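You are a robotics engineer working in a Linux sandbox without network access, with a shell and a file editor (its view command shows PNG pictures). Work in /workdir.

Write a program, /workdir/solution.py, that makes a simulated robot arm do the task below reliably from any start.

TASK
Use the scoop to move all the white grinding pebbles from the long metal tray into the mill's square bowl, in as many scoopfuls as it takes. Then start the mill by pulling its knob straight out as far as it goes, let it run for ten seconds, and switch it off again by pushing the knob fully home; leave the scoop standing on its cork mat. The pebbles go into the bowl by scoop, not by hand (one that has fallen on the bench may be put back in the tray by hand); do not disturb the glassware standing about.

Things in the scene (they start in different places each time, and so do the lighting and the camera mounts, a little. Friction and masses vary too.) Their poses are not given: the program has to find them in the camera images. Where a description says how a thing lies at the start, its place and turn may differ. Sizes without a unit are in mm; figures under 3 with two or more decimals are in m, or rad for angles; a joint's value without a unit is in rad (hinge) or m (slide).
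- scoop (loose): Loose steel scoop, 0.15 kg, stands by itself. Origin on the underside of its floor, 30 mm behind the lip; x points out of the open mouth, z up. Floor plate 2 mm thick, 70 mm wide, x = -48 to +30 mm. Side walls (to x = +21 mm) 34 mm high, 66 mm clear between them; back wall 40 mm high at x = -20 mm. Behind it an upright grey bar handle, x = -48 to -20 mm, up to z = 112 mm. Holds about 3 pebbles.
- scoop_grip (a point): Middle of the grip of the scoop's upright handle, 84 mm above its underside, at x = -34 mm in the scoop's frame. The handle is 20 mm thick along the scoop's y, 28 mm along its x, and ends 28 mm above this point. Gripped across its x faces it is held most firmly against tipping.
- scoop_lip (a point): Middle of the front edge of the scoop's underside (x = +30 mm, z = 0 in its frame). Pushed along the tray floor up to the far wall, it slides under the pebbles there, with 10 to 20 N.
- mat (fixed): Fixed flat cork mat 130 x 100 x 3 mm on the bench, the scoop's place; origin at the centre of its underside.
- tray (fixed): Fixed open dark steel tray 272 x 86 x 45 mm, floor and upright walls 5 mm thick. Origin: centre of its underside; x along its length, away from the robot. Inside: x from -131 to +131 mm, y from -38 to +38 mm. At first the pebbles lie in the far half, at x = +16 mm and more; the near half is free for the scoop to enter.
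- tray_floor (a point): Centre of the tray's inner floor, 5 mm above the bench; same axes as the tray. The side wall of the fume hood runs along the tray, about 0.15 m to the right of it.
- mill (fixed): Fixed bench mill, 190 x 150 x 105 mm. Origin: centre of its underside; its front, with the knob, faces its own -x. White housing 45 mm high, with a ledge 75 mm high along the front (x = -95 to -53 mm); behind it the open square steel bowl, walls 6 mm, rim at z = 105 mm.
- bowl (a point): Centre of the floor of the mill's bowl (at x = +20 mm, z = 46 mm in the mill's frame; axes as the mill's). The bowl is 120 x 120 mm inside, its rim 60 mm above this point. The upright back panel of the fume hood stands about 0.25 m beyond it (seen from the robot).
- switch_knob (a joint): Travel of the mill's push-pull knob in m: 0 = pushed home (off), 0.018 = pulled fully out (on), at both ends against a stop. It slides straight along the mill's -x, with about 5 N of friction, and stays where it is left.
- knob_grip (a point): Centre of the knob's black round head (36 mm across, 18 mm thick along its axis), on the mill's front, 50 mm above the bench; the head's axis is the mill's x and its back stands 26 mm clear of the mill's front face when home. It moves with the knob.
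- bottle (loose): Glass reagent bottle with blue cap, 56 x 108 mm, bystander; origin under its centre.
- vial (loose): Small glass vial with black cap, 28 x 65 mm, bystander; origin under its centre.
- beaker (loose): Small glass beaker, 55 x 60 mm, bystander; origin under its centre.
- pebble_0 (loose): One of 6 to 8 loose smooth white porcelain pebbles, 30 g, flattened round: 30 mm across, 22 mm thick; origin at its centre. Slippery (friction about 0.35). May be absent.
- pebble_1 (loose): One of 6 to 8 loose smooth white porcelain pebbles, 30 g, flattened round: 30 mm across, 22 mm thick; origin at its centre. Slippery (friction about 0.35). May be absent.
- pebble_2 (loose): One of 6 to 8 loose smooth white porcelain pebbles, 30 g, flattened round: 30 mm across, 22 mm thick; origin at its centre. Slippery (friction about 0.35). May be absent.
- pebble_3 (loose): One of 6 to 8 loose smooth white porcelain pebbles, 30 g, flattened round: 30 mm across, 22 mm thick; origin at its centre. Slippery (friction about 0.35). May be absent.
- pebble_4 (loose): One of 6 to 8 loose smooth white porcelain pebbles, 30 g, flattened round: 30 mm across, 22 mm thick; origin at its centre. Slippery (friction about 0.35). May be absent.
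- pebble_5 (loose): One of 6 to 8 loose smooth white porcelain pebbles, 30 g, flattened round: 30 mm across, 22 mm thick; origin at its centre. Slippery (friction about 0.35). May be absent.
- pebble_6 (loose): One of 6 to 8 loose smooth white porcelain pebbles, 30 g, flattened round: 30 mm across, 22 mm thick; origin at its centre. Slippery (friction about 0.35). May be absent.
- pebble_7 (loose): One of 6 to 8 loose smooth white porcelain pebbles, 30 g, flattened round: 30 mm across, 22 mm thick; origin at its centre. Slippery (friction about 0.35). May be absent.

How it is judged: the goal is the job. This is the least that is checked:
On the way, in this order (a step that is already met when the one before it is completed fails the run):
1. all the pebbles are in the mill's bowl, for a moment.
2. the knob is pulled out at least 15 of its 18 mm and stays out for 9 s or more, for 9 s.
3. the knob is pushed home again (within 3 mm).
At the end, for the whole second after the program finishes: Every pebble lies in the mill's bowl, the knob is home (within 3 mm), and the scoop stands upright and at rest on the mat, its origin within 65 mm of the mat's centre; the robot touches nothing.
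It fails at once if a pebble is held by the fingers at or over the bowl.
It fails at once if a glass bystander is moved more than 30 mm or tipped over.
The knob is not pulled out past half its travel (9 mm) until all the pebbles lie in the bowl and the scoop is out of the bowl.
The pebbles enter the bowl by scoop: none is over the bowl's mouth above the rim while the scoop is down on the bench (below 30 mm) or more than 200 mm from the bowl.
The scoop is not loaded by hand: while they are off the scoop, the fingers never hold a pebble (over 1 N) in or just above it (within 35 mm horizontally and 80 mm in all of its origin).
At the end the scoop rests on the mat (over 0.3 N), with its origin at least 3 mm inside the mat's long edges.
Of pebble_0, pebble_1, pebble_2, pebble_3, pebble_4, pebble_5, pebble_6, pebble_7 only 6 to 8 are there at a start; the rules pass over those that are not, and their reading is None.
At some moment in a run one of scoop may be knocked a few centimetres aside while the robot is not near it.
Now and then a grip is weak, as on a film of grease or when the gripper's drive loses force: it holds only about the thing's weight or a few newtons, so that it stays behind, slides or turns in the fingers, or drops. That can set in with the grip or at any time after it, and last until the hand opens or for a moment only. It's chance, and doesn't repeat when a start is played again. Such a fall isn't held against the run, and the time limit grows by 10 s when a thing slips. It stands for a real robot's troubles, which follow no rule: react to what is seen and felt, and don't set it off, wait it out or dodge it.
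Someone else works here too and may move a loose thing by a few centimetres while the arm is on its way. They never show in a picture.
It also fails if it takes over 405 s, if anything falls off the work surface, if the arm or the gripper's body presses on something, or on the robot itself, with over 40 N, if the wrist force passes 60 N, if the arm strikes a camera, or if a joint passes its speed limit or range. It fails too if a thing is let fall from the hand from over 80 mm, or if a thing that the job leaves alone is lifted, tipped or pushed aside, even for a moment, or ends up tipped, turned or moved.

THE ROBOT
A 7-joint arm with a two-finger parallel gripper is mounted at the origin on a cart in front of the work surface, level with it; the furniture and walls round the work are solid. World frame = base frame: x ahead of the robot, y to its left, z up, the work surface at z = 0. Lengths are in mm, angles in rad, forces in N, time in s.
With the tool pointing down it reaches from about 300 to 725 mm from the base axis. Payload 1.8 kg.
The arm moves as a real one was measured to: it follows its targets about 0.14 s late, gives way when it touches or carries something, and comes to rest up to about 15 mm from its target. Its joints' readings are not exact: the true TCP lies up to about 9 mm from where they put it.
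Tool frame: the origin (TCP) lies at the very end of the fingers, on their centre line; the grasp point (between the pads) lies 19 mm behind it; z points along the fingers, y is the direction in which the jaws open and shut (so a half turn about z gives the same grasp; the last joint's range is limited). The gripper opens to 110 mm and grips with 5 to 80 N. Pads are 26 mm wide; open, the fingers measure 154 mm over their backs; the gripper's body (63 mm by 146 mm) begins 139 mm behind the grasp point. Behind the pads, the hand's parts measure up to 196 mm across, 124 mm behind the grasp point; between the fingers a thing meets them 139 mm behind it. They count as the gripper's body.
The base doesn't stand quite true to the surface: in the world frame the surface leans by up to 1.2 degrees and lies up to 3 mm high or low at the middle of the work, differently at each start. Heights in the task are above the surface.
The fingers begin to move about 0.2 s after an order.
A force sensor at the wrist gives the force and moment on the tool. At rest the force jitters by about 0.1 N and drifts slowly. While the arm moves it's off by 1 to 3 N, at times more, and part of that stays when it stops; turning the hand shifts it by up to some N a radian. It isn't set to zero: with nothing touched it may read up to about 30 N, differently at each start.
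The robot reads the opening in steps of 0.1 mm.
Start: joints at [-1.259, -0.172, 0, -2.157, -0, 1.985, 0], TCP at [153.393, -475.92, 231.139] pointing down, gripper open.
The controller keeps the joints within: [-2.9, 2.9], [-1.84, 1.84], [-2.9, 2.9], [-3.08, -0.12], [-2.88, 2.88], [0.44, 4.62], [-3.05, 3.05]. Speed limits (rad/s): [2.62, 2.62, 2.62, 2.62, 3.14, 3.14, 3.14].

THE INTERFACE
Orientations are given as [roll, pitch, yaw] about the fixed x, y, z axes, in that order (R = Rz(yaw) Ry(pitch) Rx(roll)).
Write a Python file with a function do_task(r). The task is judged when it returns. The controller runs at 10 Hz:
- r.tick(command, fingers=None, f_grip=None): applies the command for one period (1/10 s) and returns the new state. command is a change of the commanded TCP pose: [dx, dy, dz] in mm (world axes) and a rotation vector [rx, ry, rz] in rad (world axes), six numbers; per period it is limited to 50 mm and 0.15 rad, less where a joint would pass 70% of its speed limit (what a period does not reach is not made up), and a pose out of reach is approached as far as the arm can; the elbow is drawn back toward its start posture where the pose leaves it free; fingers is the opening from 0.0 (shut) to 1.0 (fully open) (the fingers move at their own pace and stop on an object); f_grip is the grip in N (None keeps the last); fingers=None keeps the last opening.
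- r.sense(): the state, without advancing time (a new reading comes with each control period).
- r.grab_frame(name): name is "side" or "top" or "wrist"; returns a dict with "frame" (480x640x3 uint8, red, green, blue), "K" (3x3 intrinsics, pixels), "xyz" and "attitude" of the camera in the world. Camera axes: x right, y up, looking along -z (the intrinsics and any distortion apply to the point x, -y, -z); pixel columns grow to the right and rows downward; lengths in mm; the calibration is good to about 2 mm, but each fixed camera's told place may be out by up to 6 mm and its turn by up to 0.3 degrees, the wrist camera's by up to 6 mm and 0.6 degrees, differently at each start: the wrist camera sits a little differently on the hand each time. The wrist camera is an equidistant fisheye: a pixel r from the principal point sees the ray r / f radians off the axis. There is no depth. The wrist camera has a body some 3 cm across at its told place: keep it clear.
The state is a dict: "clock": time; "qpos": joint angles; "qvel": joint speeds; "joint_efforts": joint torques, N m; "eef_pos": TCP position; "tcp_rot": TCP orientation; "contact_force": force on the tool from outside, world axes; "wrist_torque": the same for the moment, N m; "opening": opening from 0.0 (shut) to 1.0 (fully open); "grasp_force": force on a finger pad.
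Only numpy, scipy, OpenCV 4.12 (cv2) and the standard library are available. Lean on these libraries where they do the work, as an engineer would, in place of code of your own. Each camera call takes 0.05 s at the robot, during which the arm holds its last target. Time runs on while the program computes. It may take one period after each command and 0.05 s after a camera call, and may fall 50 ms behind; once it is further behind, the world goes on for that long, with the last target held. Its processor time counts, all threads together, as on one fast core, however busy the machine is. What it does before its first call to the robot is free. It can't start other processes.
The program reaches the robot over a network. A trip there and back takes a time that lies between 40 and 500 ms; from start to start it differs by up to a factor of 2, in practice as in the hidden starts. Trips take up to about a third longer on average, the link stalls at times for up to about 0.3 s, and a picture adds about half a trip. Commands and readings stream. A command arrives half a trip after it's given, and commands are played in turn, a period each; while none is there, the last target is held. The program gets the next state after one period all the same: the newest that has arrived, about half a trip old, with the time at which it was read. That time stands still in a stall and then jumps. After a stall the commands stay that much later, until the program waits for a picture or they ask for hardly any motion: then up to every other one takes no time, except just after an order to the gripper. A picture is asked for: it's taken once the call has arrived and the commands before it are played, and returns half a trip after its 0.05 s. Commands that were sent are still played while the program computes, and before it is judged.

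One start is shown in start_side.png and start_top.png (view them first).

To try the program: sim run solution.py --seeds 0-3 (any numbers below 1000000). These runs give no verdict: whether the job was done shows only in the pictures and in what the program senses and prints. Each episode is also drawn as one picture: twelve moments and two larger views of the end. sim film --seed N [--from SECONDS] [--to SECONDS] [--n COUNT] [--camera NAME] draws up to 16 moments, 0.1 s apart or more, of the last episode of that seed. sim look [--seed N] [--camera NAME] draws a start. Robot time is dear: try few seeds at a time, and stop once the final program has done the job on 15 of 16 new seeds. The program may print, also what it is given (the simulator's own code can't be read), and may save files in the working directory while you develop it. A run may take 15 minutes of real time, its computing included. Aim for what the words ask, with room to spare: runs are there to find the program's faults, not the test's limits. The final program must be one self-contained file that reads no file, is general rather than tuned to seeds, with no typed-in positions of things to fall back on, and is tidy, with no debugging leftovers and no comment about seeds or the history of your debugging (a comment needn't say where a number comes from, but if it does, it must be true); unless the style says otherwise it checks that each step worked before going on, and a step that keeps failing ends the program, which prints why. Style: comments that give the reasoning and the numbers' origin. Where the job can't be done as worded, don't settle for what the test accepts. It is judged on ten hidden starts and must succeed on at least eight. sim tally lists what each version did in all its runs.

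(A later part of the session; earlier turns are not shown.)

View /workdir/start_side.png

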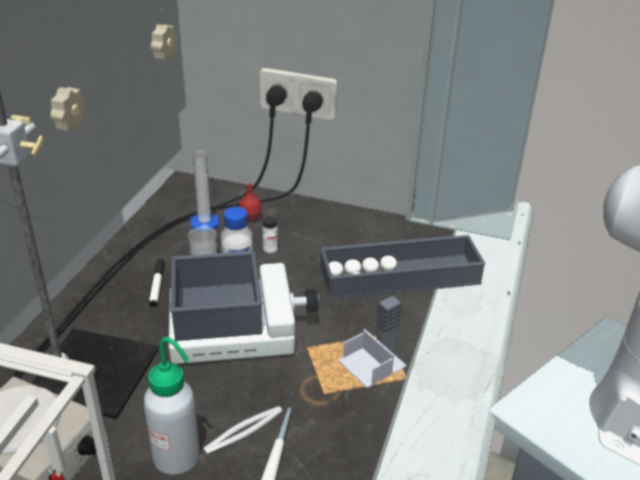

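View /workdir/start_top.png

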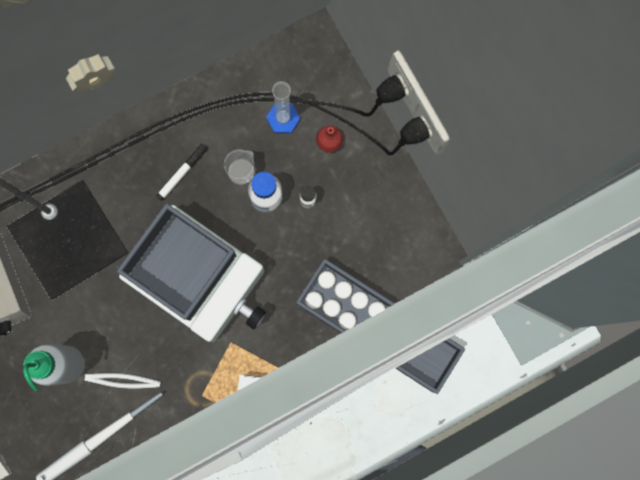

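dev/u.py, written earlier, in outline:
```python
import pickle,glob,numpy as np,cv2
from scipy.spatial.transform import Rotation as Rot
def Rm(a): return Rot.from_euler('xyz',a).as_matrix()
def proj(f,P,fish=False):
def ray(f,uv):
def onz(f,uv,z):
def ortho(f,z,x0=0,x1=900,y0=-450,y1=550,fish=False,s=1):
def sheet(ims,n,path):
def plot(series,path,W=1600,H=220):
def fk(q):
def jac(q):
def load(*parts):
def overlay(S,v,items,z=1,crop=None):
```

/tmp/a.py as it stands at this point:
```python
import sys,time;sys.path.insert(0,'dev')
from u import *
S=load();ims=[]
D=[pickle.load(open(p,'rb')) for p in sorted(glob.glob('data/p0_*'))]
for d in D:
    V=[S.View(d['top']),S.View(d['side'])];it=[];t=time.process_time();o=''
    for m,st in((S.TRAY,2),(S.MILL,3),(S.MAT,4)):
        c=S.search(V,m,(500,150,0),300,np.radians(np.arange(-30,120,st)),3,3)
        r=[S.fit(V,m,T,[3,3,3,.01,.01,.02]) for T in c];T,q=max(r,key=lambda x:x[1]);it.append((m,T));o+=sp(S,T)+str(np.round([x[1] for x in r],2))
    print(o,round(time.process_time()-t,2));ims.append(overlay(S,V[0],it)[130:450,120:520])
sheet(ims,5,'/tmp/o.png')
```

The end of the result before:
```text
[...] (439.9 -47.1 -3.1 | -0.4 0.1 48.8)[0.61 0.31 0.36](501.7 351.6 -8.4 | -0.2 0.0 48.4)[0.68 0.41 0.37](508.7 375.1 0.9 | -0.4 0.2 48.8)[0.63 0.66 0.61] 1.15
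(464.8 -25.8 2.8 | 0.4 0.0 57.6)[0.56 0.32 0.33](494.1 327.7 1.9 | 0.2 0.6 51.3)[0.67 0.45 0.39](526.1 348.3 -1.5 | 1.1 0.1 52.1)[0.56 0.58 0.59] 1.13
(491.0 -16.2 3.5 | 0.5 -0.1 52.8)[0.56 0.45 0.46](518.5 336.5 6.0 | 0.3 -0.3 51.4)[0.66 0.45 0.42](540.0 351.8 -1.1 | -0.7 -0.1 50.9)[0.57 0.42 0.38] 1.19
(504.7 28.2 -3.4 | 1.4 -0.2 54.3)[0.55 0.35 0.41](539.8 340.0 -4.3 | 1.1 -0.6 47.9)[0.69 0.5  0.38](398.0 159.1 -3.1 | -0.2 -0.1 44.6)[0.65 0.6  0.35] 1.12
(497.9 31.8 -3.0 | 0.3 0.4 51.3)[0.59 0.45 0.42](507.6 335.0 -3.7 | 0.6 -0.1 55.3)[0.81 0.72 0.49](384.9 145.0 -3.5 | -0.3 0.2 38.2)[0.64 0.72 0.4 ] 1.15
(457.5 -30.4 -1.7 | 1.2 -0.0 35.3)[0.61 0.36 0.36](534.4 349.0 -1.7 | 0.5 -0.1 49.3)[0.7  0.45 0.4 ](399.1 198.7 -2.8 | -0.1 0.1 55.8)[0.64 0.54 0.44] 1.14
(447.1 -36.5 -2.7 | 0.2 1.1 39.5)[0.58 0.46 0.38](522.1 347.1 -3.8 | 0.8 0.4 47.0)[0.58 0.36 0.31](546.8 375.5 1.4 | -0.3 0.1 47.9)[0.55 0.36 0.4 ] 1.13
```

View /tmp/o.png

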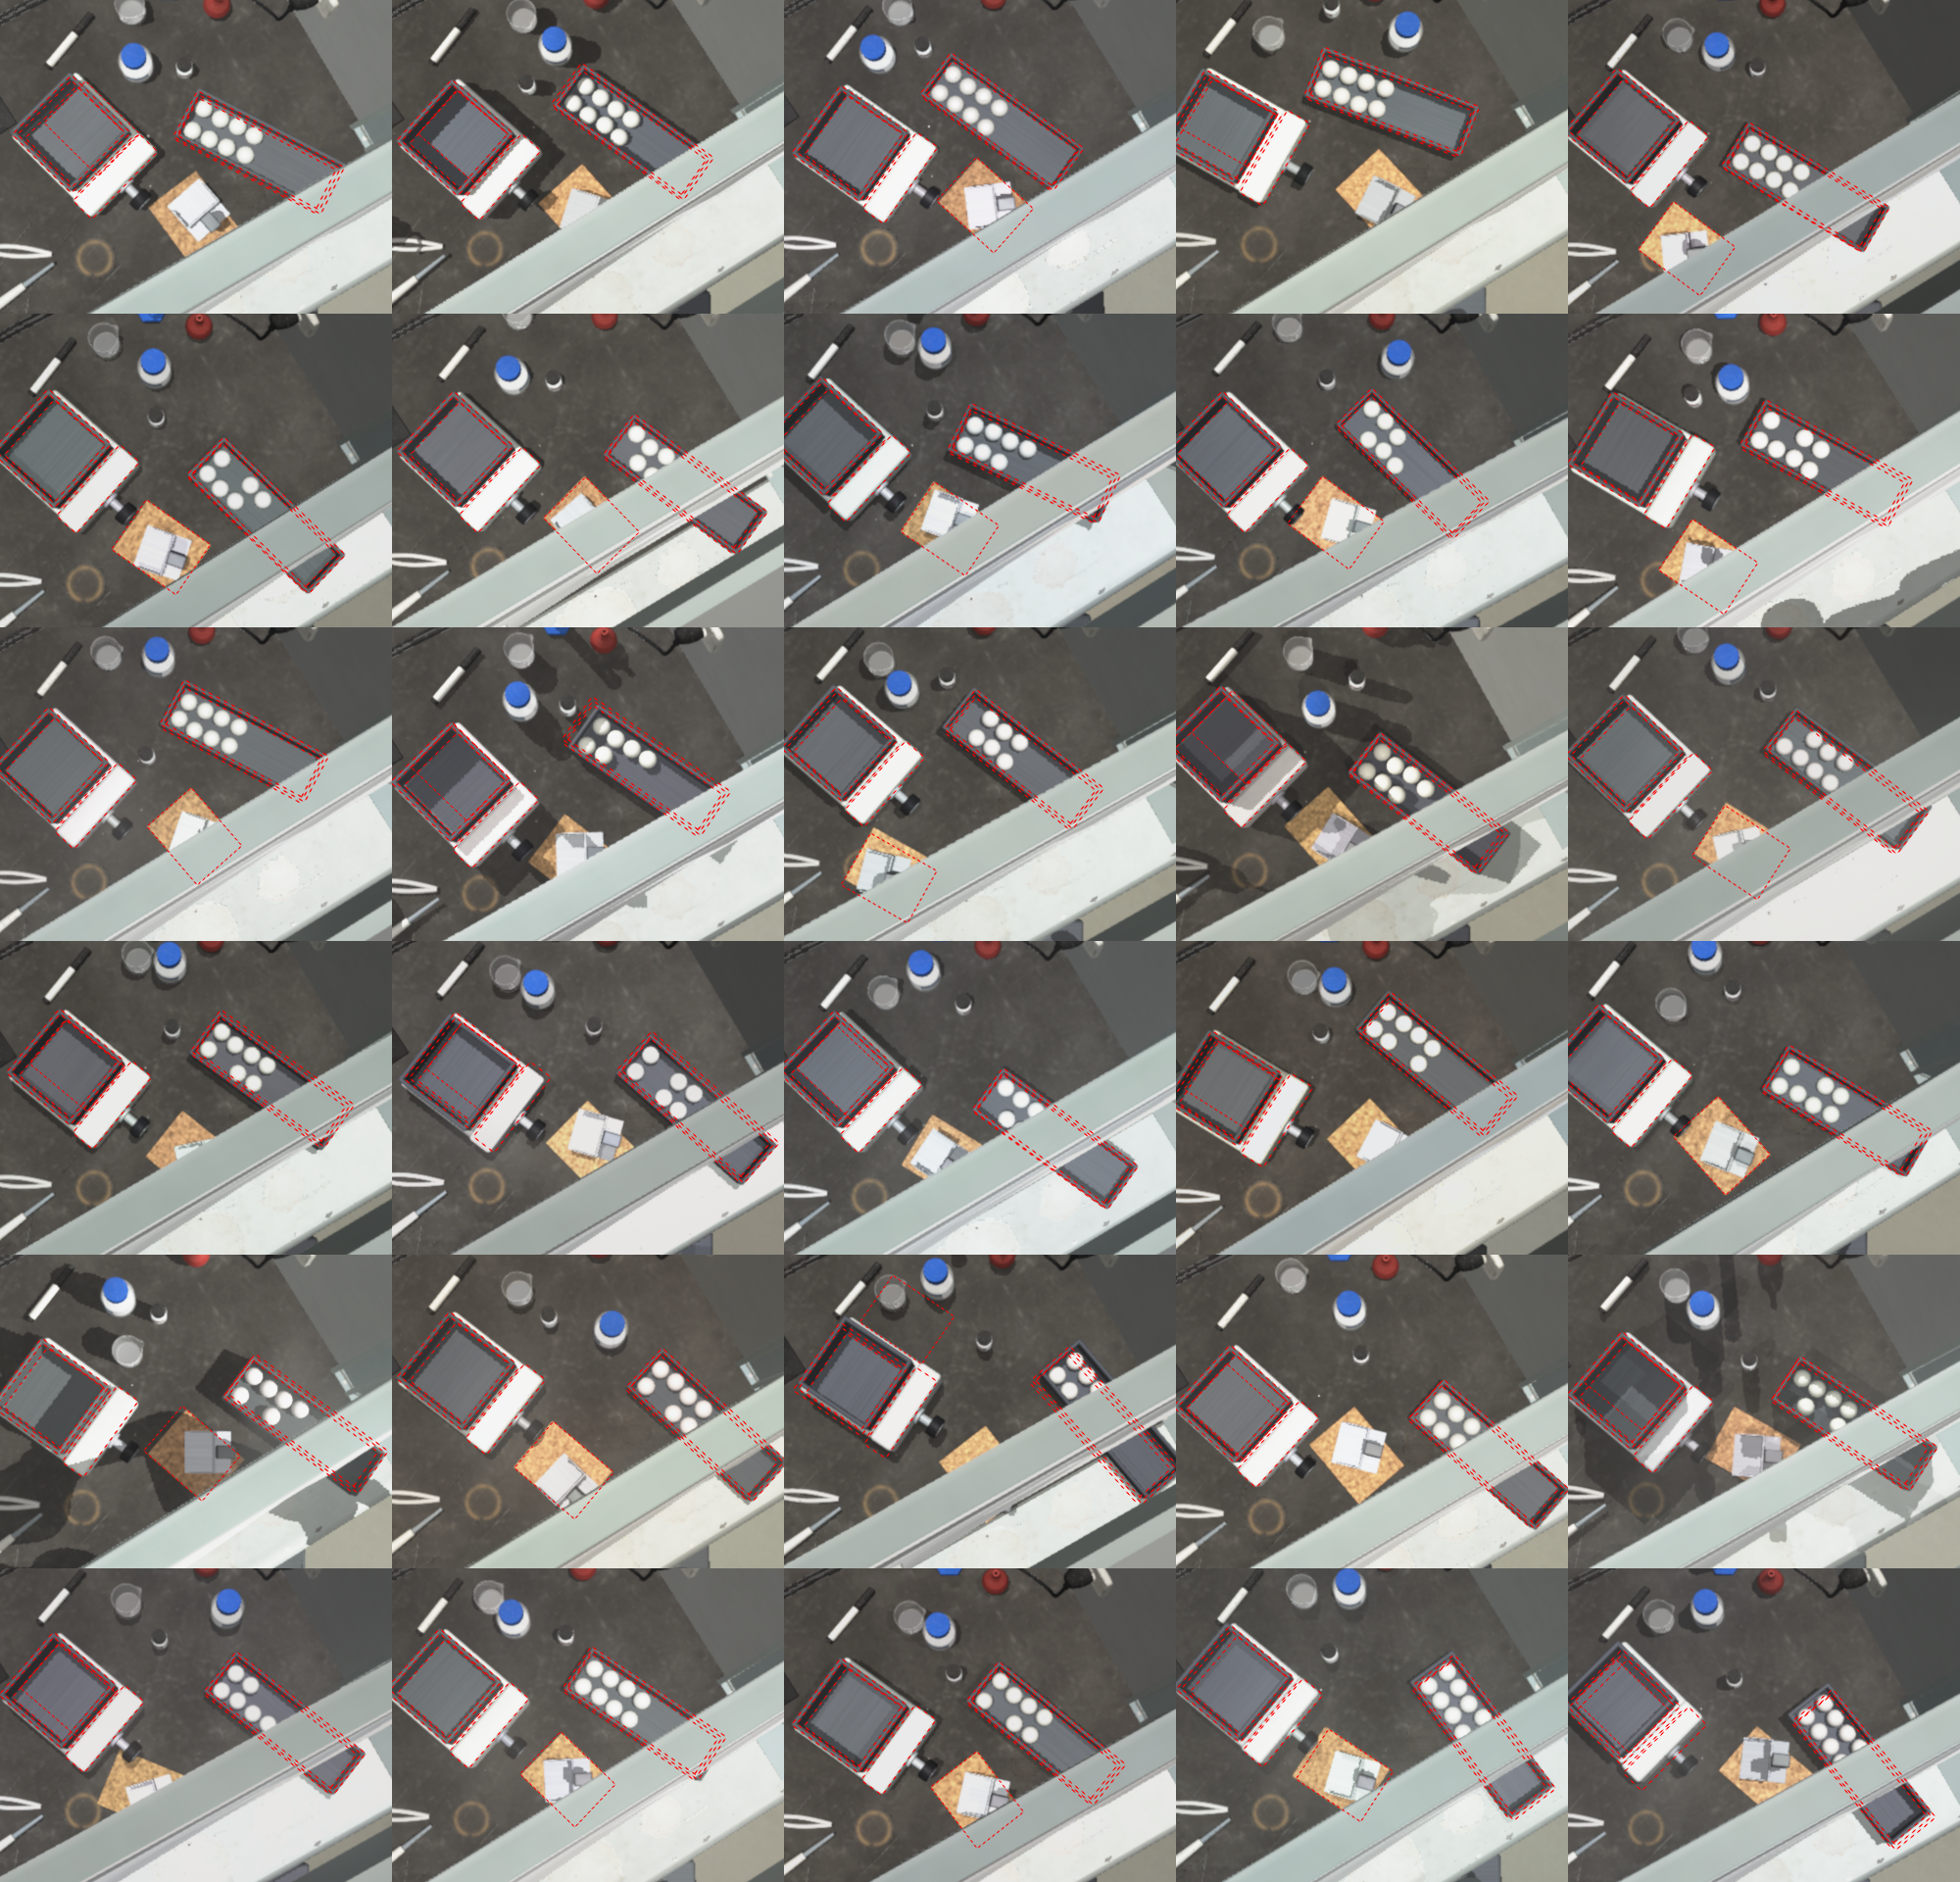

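```bash
cd /workdir; cat > /tmp/a.py <<'E'
import sys,time;sys.path.insert(0,'dev')
from u import *
D=[pickle.load(open(p,'rb')) for p in sorted(glob.glob('data/p0_*'))]
im=cv2.resize(D[0]['wrist']['frame'][220:,:,::-1],None,fx=3,fy=3,interpolation=cv2.INTER_CUBIC)
m=cv2.resize(np.median([d['wrist']['frame'][220:,:,::-1] for d in D],0).astype(np.uint8),None,fx=3,fy=3)
for x in range(0,640,20): cv2.putText(m,str(x),(x*3,10),0,.35,(0,0,255));cv2.line(m,(x*3,10),(x*3,800),(0,0,255))
for y in range(220,480,20): cv2.putText(m,str(y),(0,(y-220)*3),0,.35,(0,0,255));cv2.line(m,(0,(y-220)*3),(2000,(y-220)*3),(0,0,255))
cv2.imwrite('/tmp/o.png',np.vstack([im,m]))
E
python3 /tmp/a.py
```

View /tmp/o.png

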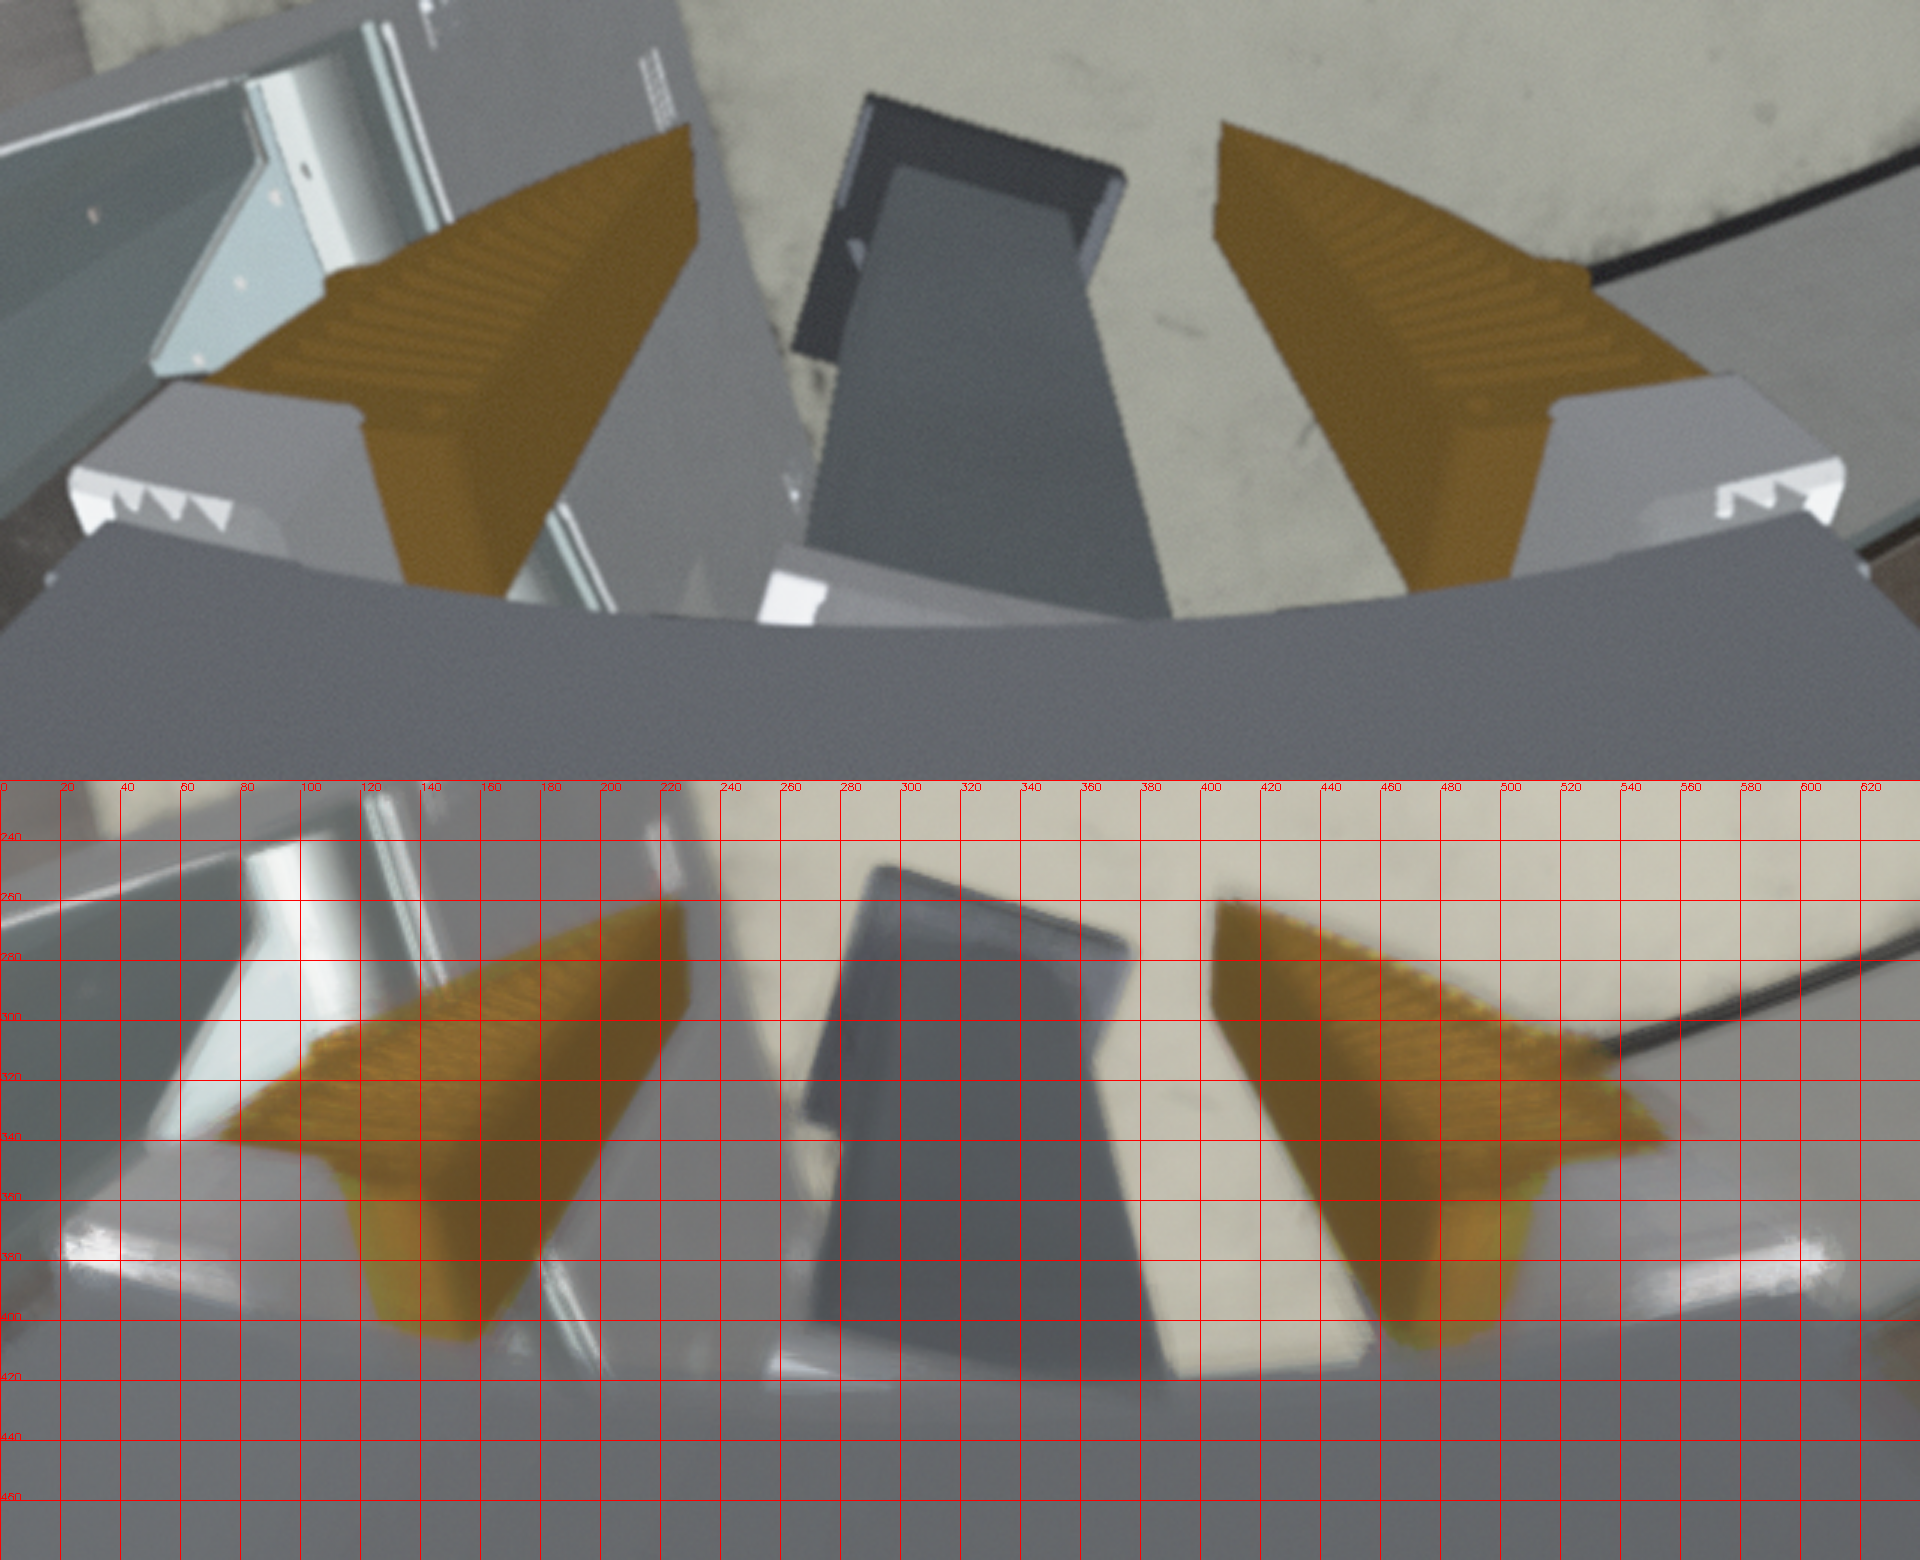

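```bash
cd /workdir; cat > /tmp/a.py <<'E'
import sys,time;sys.path.insert(0,'dev')
from u import *
from scipy.optimize import least_squares
S=load()
D=[pickle.load(open(p,'rb')) for p in sorted(glob.glob('data/p0_*'))]
V=[]
for d in D:
    v=S.View(d['wrist'],True);s=d['s'];v.T=S.inv(S.pose(s['eef_pos'],*s['tcp_rot'][::-1]))@v.T;V.append(v)
v=V[0]
def back(uv,ax,val):
    d=(np.array(uv)-v.K[:2,2])/v.K[0,0];r=np.hypot(*d);ray=v.T[:3,:3]@np.r_[d[0]/r*np.sin(r),-d[1]/r*np.sin(r),-np.cos(r)]
    return np.round(v.eye+ray*(val-v.eye[ax])/ray[ax],1)
for uv in [(227,259),(406,259),(229,298),(404,298)]: print(back(uv,2,0),back(uv,1,55*np.sign(uv[0]-320)))
for uv in [(160,405),(458,405),(142,355),(478,355)]: print(back(uv,1,55*np.sign(uv[0]-320)))
for uv in [(140,293),(490,293),(72,339),(555,339),(22,375),(610,375)]: print(back(uv,0,13))
for uv in [(320,423),(200,420),(440,417)]: print(back(uv,0,31.5),back(uv,2,-158))
def hand(p):
    xa,xb,xb2,y0,y1,xp,xa2,yt,zt=p
    return S.Model(S.mirrored([((xa,yt,zt),(xb,yt,zt)),((xb,55,0),(xb2,55,-95)),((xa,y0,0),(xa2,y1,-65))])+[((xp,-45,-158),(xp,45,-158))],[],[],6)
p=np.array([13,-13,-13,56,70,31.5,13,55,0.])
for it in range(4):
    m=hand(p);R=[S.fit([v],m,np.eye(4),[3,3,3,.006,.006,.006]) for v in V]
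    print(np.round(np.mean([S.untwist(r[0]) for r in R],0),3),np.round([r[1] for r in R],2))
    break
sheet([overlay(S,v,[(m,r[0])],2)[460:900,200:1080] for v,r in list(zip(V,R))[:6]],2,'/tmp/o.png')
E
python3 /tmp/a.py
```

View /tmp/o.png

```text
[ 10.5 -55.9   0. ] [ 11.5 -55.   -3.3]
[10.6 57.5  0. ] [ 13.6  55.  -10.5]
[-16.2 -56.6   0. ] [-13.8 -55.   -5.8]
[-16.  58.   0.] [-10.9  55.  -12.3]
[ -10.4  -55.  -120.9]
[ -13.    55.  -116.1]
[  13.7  -55.  -124.8]
[  13.6   55.  -123.4]
[ 13.  -83.3 -68.8]
[ 13.   84.5 -68.1]
[  13.   -89.4 -119.2]
[  13.    90.6 -117.7]
[  13.   -92.5 -147.2]
[  13.    96.2 -145.9]
[  31.5    3.7 -172. ] [  19.1    3.6 -158. ]
[  31.5  -17.4 -172.9] [  18.   -23.9 -158. ]
[  31.5   24.9 -172.1] [  19.    30.9 -158. ]
[ 4.080e-01  4.500e-01 -2.231e+00  0.000e+00  1.000e-03 -0.000e+00] [0.59 0.61 0.59 0.61 0.67 0.62 0.56 0.64 0.67 0.64 0.63 0.62 0.65 0.53
 0.67 0.54 0.6  0.63 0.64 0.66 0.68 0.6  0.63 0.57 0.69 0.65 0.66 0.63
 0.64 0.67]
```

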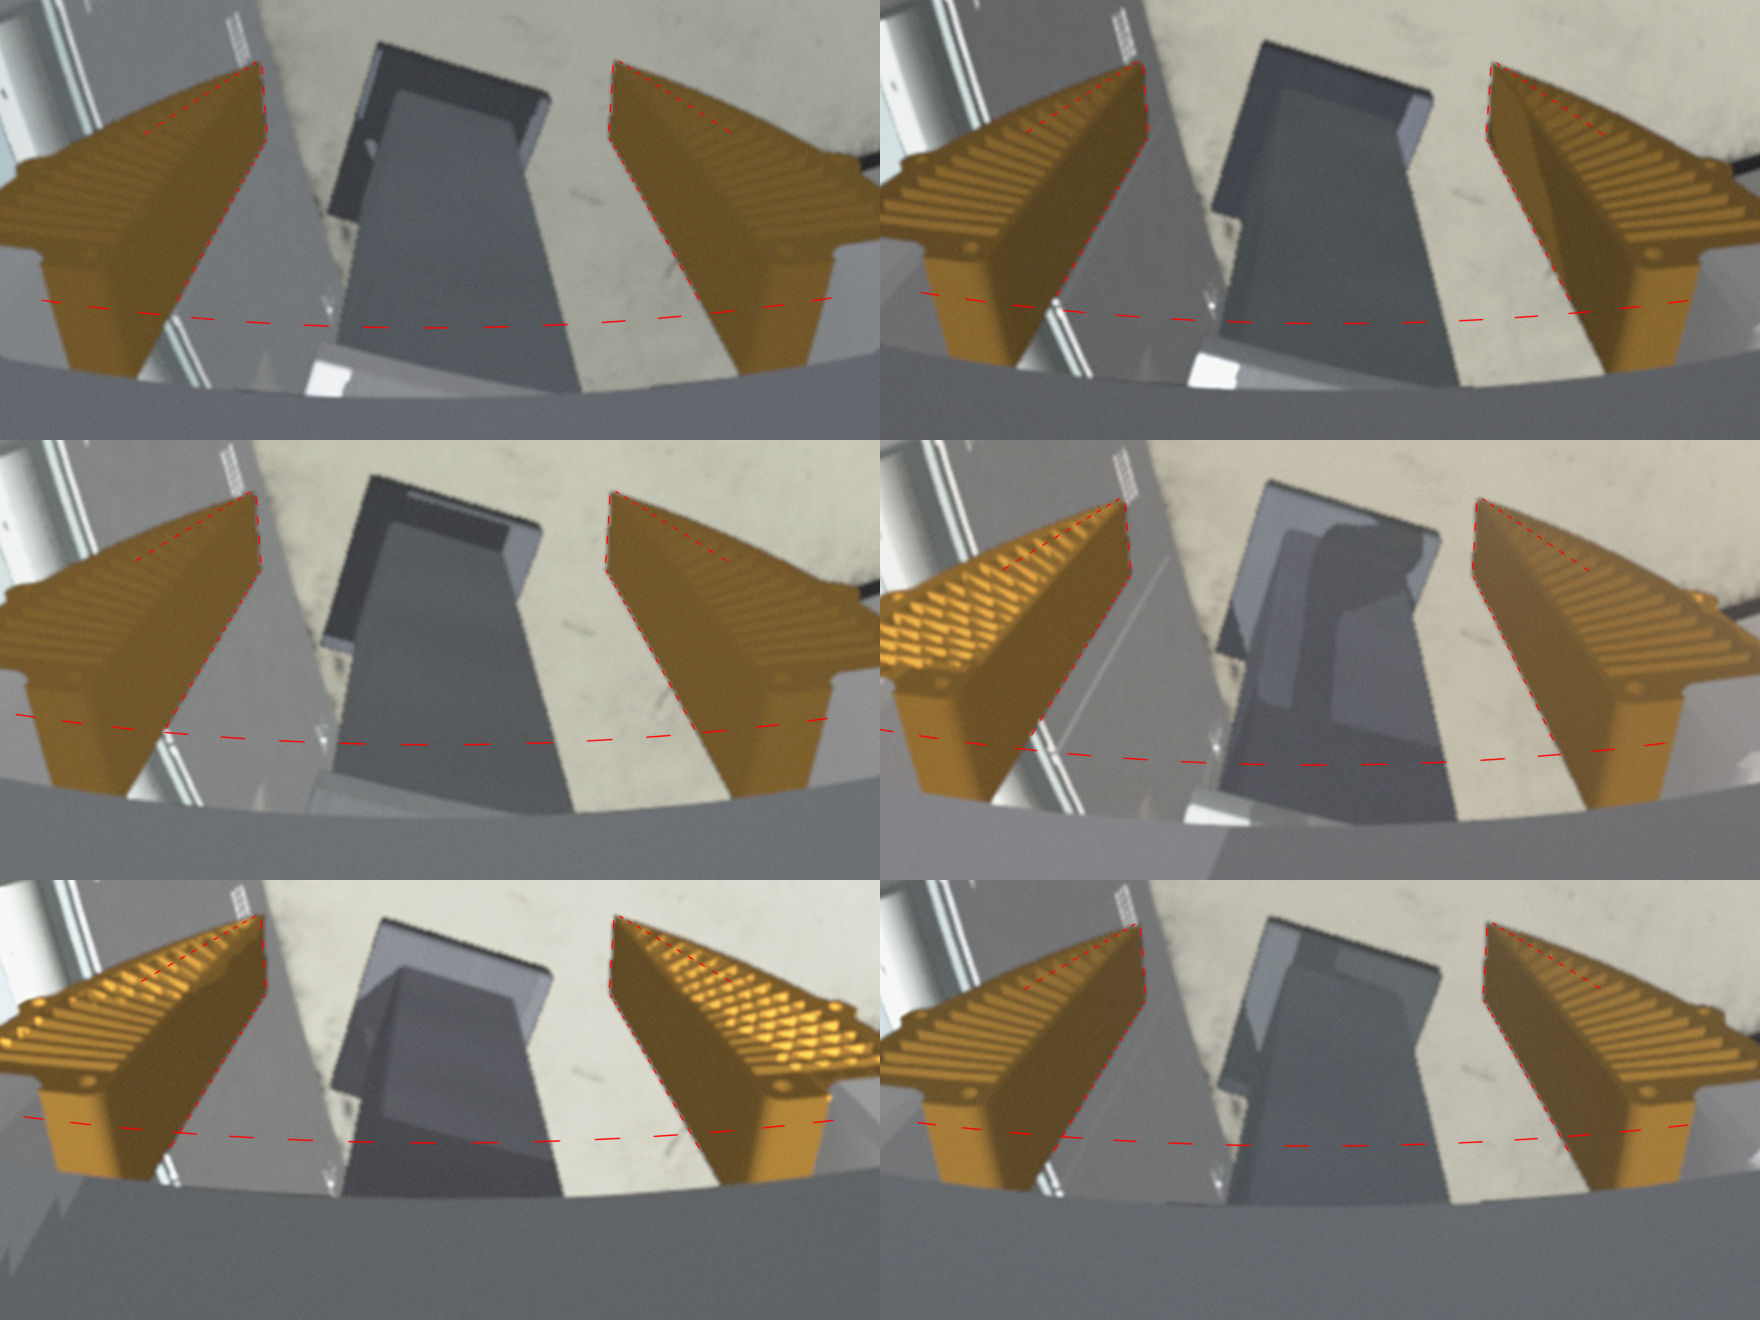

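```bash
cd /workdir; cat > /tmp/a.py <<'E'
import sys,time;sys.path.insert(0,'dev')
from u import *
S=load()
D=[pickle.load(open(p,'rb')) for p in sorted(glob.glob('data/p0_*'))]
V=[]
for d in D:
    v=S.View(d['wrist'],True);s=d['s'];v.T=S.inv(S.pose(s['eef_pos'],*s['tcp_rot'][::-1]))@v.T;V.append(v)
def hand(p):
    h,y0,y1,yt,zt=p
    return S.Model(S.mirrored([((h,yt,zt),(-h,yt,zt)),((-h,yt,zt),(-h,yt,-100)),((h,y0,zt),(h,y1,-60))]),[],[],6)
p=np.array([13,56.5,80,55,-3.])
for it in range(4):
    m=hand(p);R=[S.fit([v],m,np.eye(4),[3,3,3,.006,.006,.006]) for v in V]
    X=np.array([S.untwist(r[0]) for r in R]);print(p.round(2),X.mean(0).round(3),X.std(0).round(3),np.round([r[1] for r in R],2))
    A=[];b=[]
    for v,(T,q) in zip(V,R):
        pl,w,J=S.edge_hits(v,m,T,4,());k=(w*np.exp(-pl**2/8)).argmax(1);e=pl[np.arange(len(k)),k]
        uv=v.project(S.apply(T,m.mid));al=v.project(S.apply(T,m.mid+m.half))-uv;n=al[:,::-1]*(1,-1)/np.linalg.norm(al,axis=1)[:,None]
        G=np.stack([((v.project(S.apply(T,hand(p+.01*d).mid))-uv)*n).sum(1)/.01 for d in np.eye(5)],1)
        W=np.diag(1/np.array([3,3,3,.006,.006,.006]))*.3
        Jf=np.vstack([J,W]);Pj=np.eye(len(Jf))-Jf@np.linalg.pinv(Jf)
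        A.append(Pj@np.vstack([G,np.zeros((6,5))]));b.append(Pj@np.r_[e,-W@S.untwist(T)])
    A=np.vstack(A);b=np.concatenate(b);fr=[0,1,2,4];p[fr]+=np.linalg.lstsq(A[:,fr],b)[0];print(b.std())
print(X.round(3)[:8])
E
python3 /tmp/a.py
```

```text
[13.  56.5 80.  55.  -3. ] [ 0.742  0.312  0.18   0.     0.001 -0.   ] [2.598e+00 2.448e+00 2.124e+00 3.000e-03 2.000e-03 2.000e-03] [0.81 0.81 0.84 0.82 0.87 0.83 0.81 0.83 0.83 0.8  0.82 0.79 0.82 0.83
 0.82 0.81 0.85 0.84 0.84 0.84 0.88 0.82 0.81 0.82 0.84 0.81 0.82 0.82
 0.81 0.83]
0.5887132636446005
[12.58 58.47 84.66 55.   -3.36] [ 0.365  0.33   0.408 -0.     0.001  0.   ] [2.603e+00 2.437e+00 2.279e+00 3.000e-03 2.000e-03 3.000e-03] [0.95 0.94 0.95 0.95 0.96 0.95 0.95 0.94 0.94 0.94 0.93 0.93 0.95 0.95
 0.94 0.94 0.95 0.95 0.95 0.95 0.95 0.94 0.94 0.94 0.95 0.94 0.95 0.95
 0.95 0.95]
0.2782196364537861
[12.72 58.4  84.43 55.   -3.38] [ 0.39   0.335  0.081 -0.     0.001  0.   ] [2.603e+00 2.436e+00 2.287e+00 3.000e-03 2.000e-03 3.000e-03] [0.95 0.95 0.96 0.95 0.97 0.96 0.95 0.95 0.95 0.95 0.94 0.94 0.95 0.96
 0.94 0.95 0.95 0.95 0.95 0.95 0.95 0.95 0.95 0.95 0.95 0.94 0.95 0.95
 0.95 0.96]
0.26521058803869285
[12.69 58.56 84.61 55.   -3.39] [ 0.357  0.336  0.081 -0.     0.001  0.   ] [2.604e+00 2.437e+00 2.286e+00 3.000e-03 2.000e-03 3.000e-03] [0.95 0.95 0.96 0.95 0.96 0.95 0.95 0.95 0.95 0.95 0.94 0.94 0.95 0.96
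 0.94 0.94 0.95 0.95 0.95 0.95 0.95 0.95 0.95 0.95 0.95 0.94 0.95 0.95
 0.95 0.96]
0.2634998861305062
[[-2.223e+00  2.024e+00 -7.970e-01  7.000e-03 -0.000e+00 -3.000e-03]
 [-3.150e+00  1.937e+00  2.012e+00 -4.000e-03  1.000e-03  4.000e-03]
 [ 1.190e+00  6.190e-01 -1.582e+00  3.000e-03 -1.000e-03 -0.000e+00]
 [-1.404e+00 -3.394e+00  3.920e-01  1.000e-03 -0.000e+00 -3.000e-03]
 [ 5.566e+00  2.234e+00  2.845e+00 -0.000e+00  1.000e-03  4.000e-03]
 [ 2.310e+00  8.370e-01  4.985e+00  1.000e-03 -1.000e-03 -4.000e-03]
 [-2.399e+00  1.567e+00 -2.711e+00 -0.000e+00  1.000e-03  4.000e-03]
 [ 4.489e+00 -1.560e+00  3.078e+00 -3.000e-03  5.000e-03  1.000e-03]]
```

```bash
cd /workdir; cat > dev/probe2.py <<'E'
import pickle, numpy as np
from scipy.spatial.transform import Rotation as Rot
def down(yaw,pitch=0): return Rot.from_euler('xyz',[np.pi,pitch,yaw])
def do_task(r):
    s=r.sense(); P=[np.array(s['eef_pos']),Rot.from_euler('xyz',s['tcp_rot'])]; log=[]; fr=[]
    def step(p,R,**k):
        s=r.tick(np.r_[p-P[0],(R*P[1].inv()).as_rotvec()],**k); P[:]=p,R; log.append((p,R.as_rotvec(),s))
    def move(p,R,T,w=8):
        p0,R0=P; n=int(T*10); rv=(R*R0.inv()).as_rotvec()
        for i in range(1,n+1):
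            a=.5-.5*np.cos(np.pi*i/n); step(p0+a*(np.array(p)-p0),Rot.from_rotvec(a*rv)*R0)
        for i in range(w): step(*P)
    def snap(*ns):
        for n in ns: fr.append((n,r.grab_frame(n),r.sense()))
    pol=lambda rr,a,z:[rr*np.cos(a),rr*np.sin(a),z]
    snap('side','top','wrist')
    move(pol(340,-1.1,200),down(-1.1),1.5,0)
    move(pol(340,-.4,200),down(-.7),1.5,0)
    move([380,140,200],down(-.6),1.5); snap('wrist')
    c=np.array([440,60,170.]);R=down(-.6)
    move(c,R,1.5); snap('wrist')
    for d in ([15,0,0],[-15,0,0],[0,0,0],[0,15,0],[0,-15,0],[0,0,0],[0,0,20],[0,0,-20],[0,0,0]): move(c+d,R,1.5,5)
    for d in ([.06,0,0],[-.06,0,0],[0,.06,0],[0,-.06,0],[0,0,.06],[0,0,-.06]): move(c,Rot.from_rotvec(d)*R,1.5,5)
    move([500,300,200],down(.8),2.5); snap('wrist')
    pickle.dump((log,fr),open('data/p2.pkl','wb'))
E
sim run dev/probe2.py --seeds 0
cat > /tmp/a.py <<'E'
import sys,time;sys.path.insert(0,'dev')
from u import *
log,fr=pickle.load(open('data/p2.pkl','rb'));log=log[76:-33]
t=np.array([s['clock'] for p,rv,s in log]);c=np.array([p for p,rv,s in log]);m=np.array([s['eef_pos'] for p,rv,s in log]);q=np.array([s['qpos'] for p,rv,s in log])
R0=Rot.from_rotvec(log[0][1]).inv()
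rc=np.array([(Rot.from_rotvec(rv)*R0).as_rotvec() for p,rv,s in log]);rm=np.array([(Rot.from_euler('xyz',s['tcp_rot'])*R0).as_rotvec() for p,rv,s in log])
plot([('pos',t,np.c_[c-c[0],m-c[0]]),('rot',t,np.c_[rc,rm]),('q',t,q-q[0]),('F',t,[s['contact_force'] for p,rv,s in log])],'/tmp/o.png',1800,350)
E
python3 /tmp/a.py
```

View /tmp/o.png

```text
seed 0: ran (43.99 s)
  peaks (forces smoothed over 0.04 s; joint_speed as a share of its limit): {'wrist_N': 1.22, 'joint_speed': 0.21}
seed 0 drawn, picture: /workdir/pics/film_32_0.png
1 run
```

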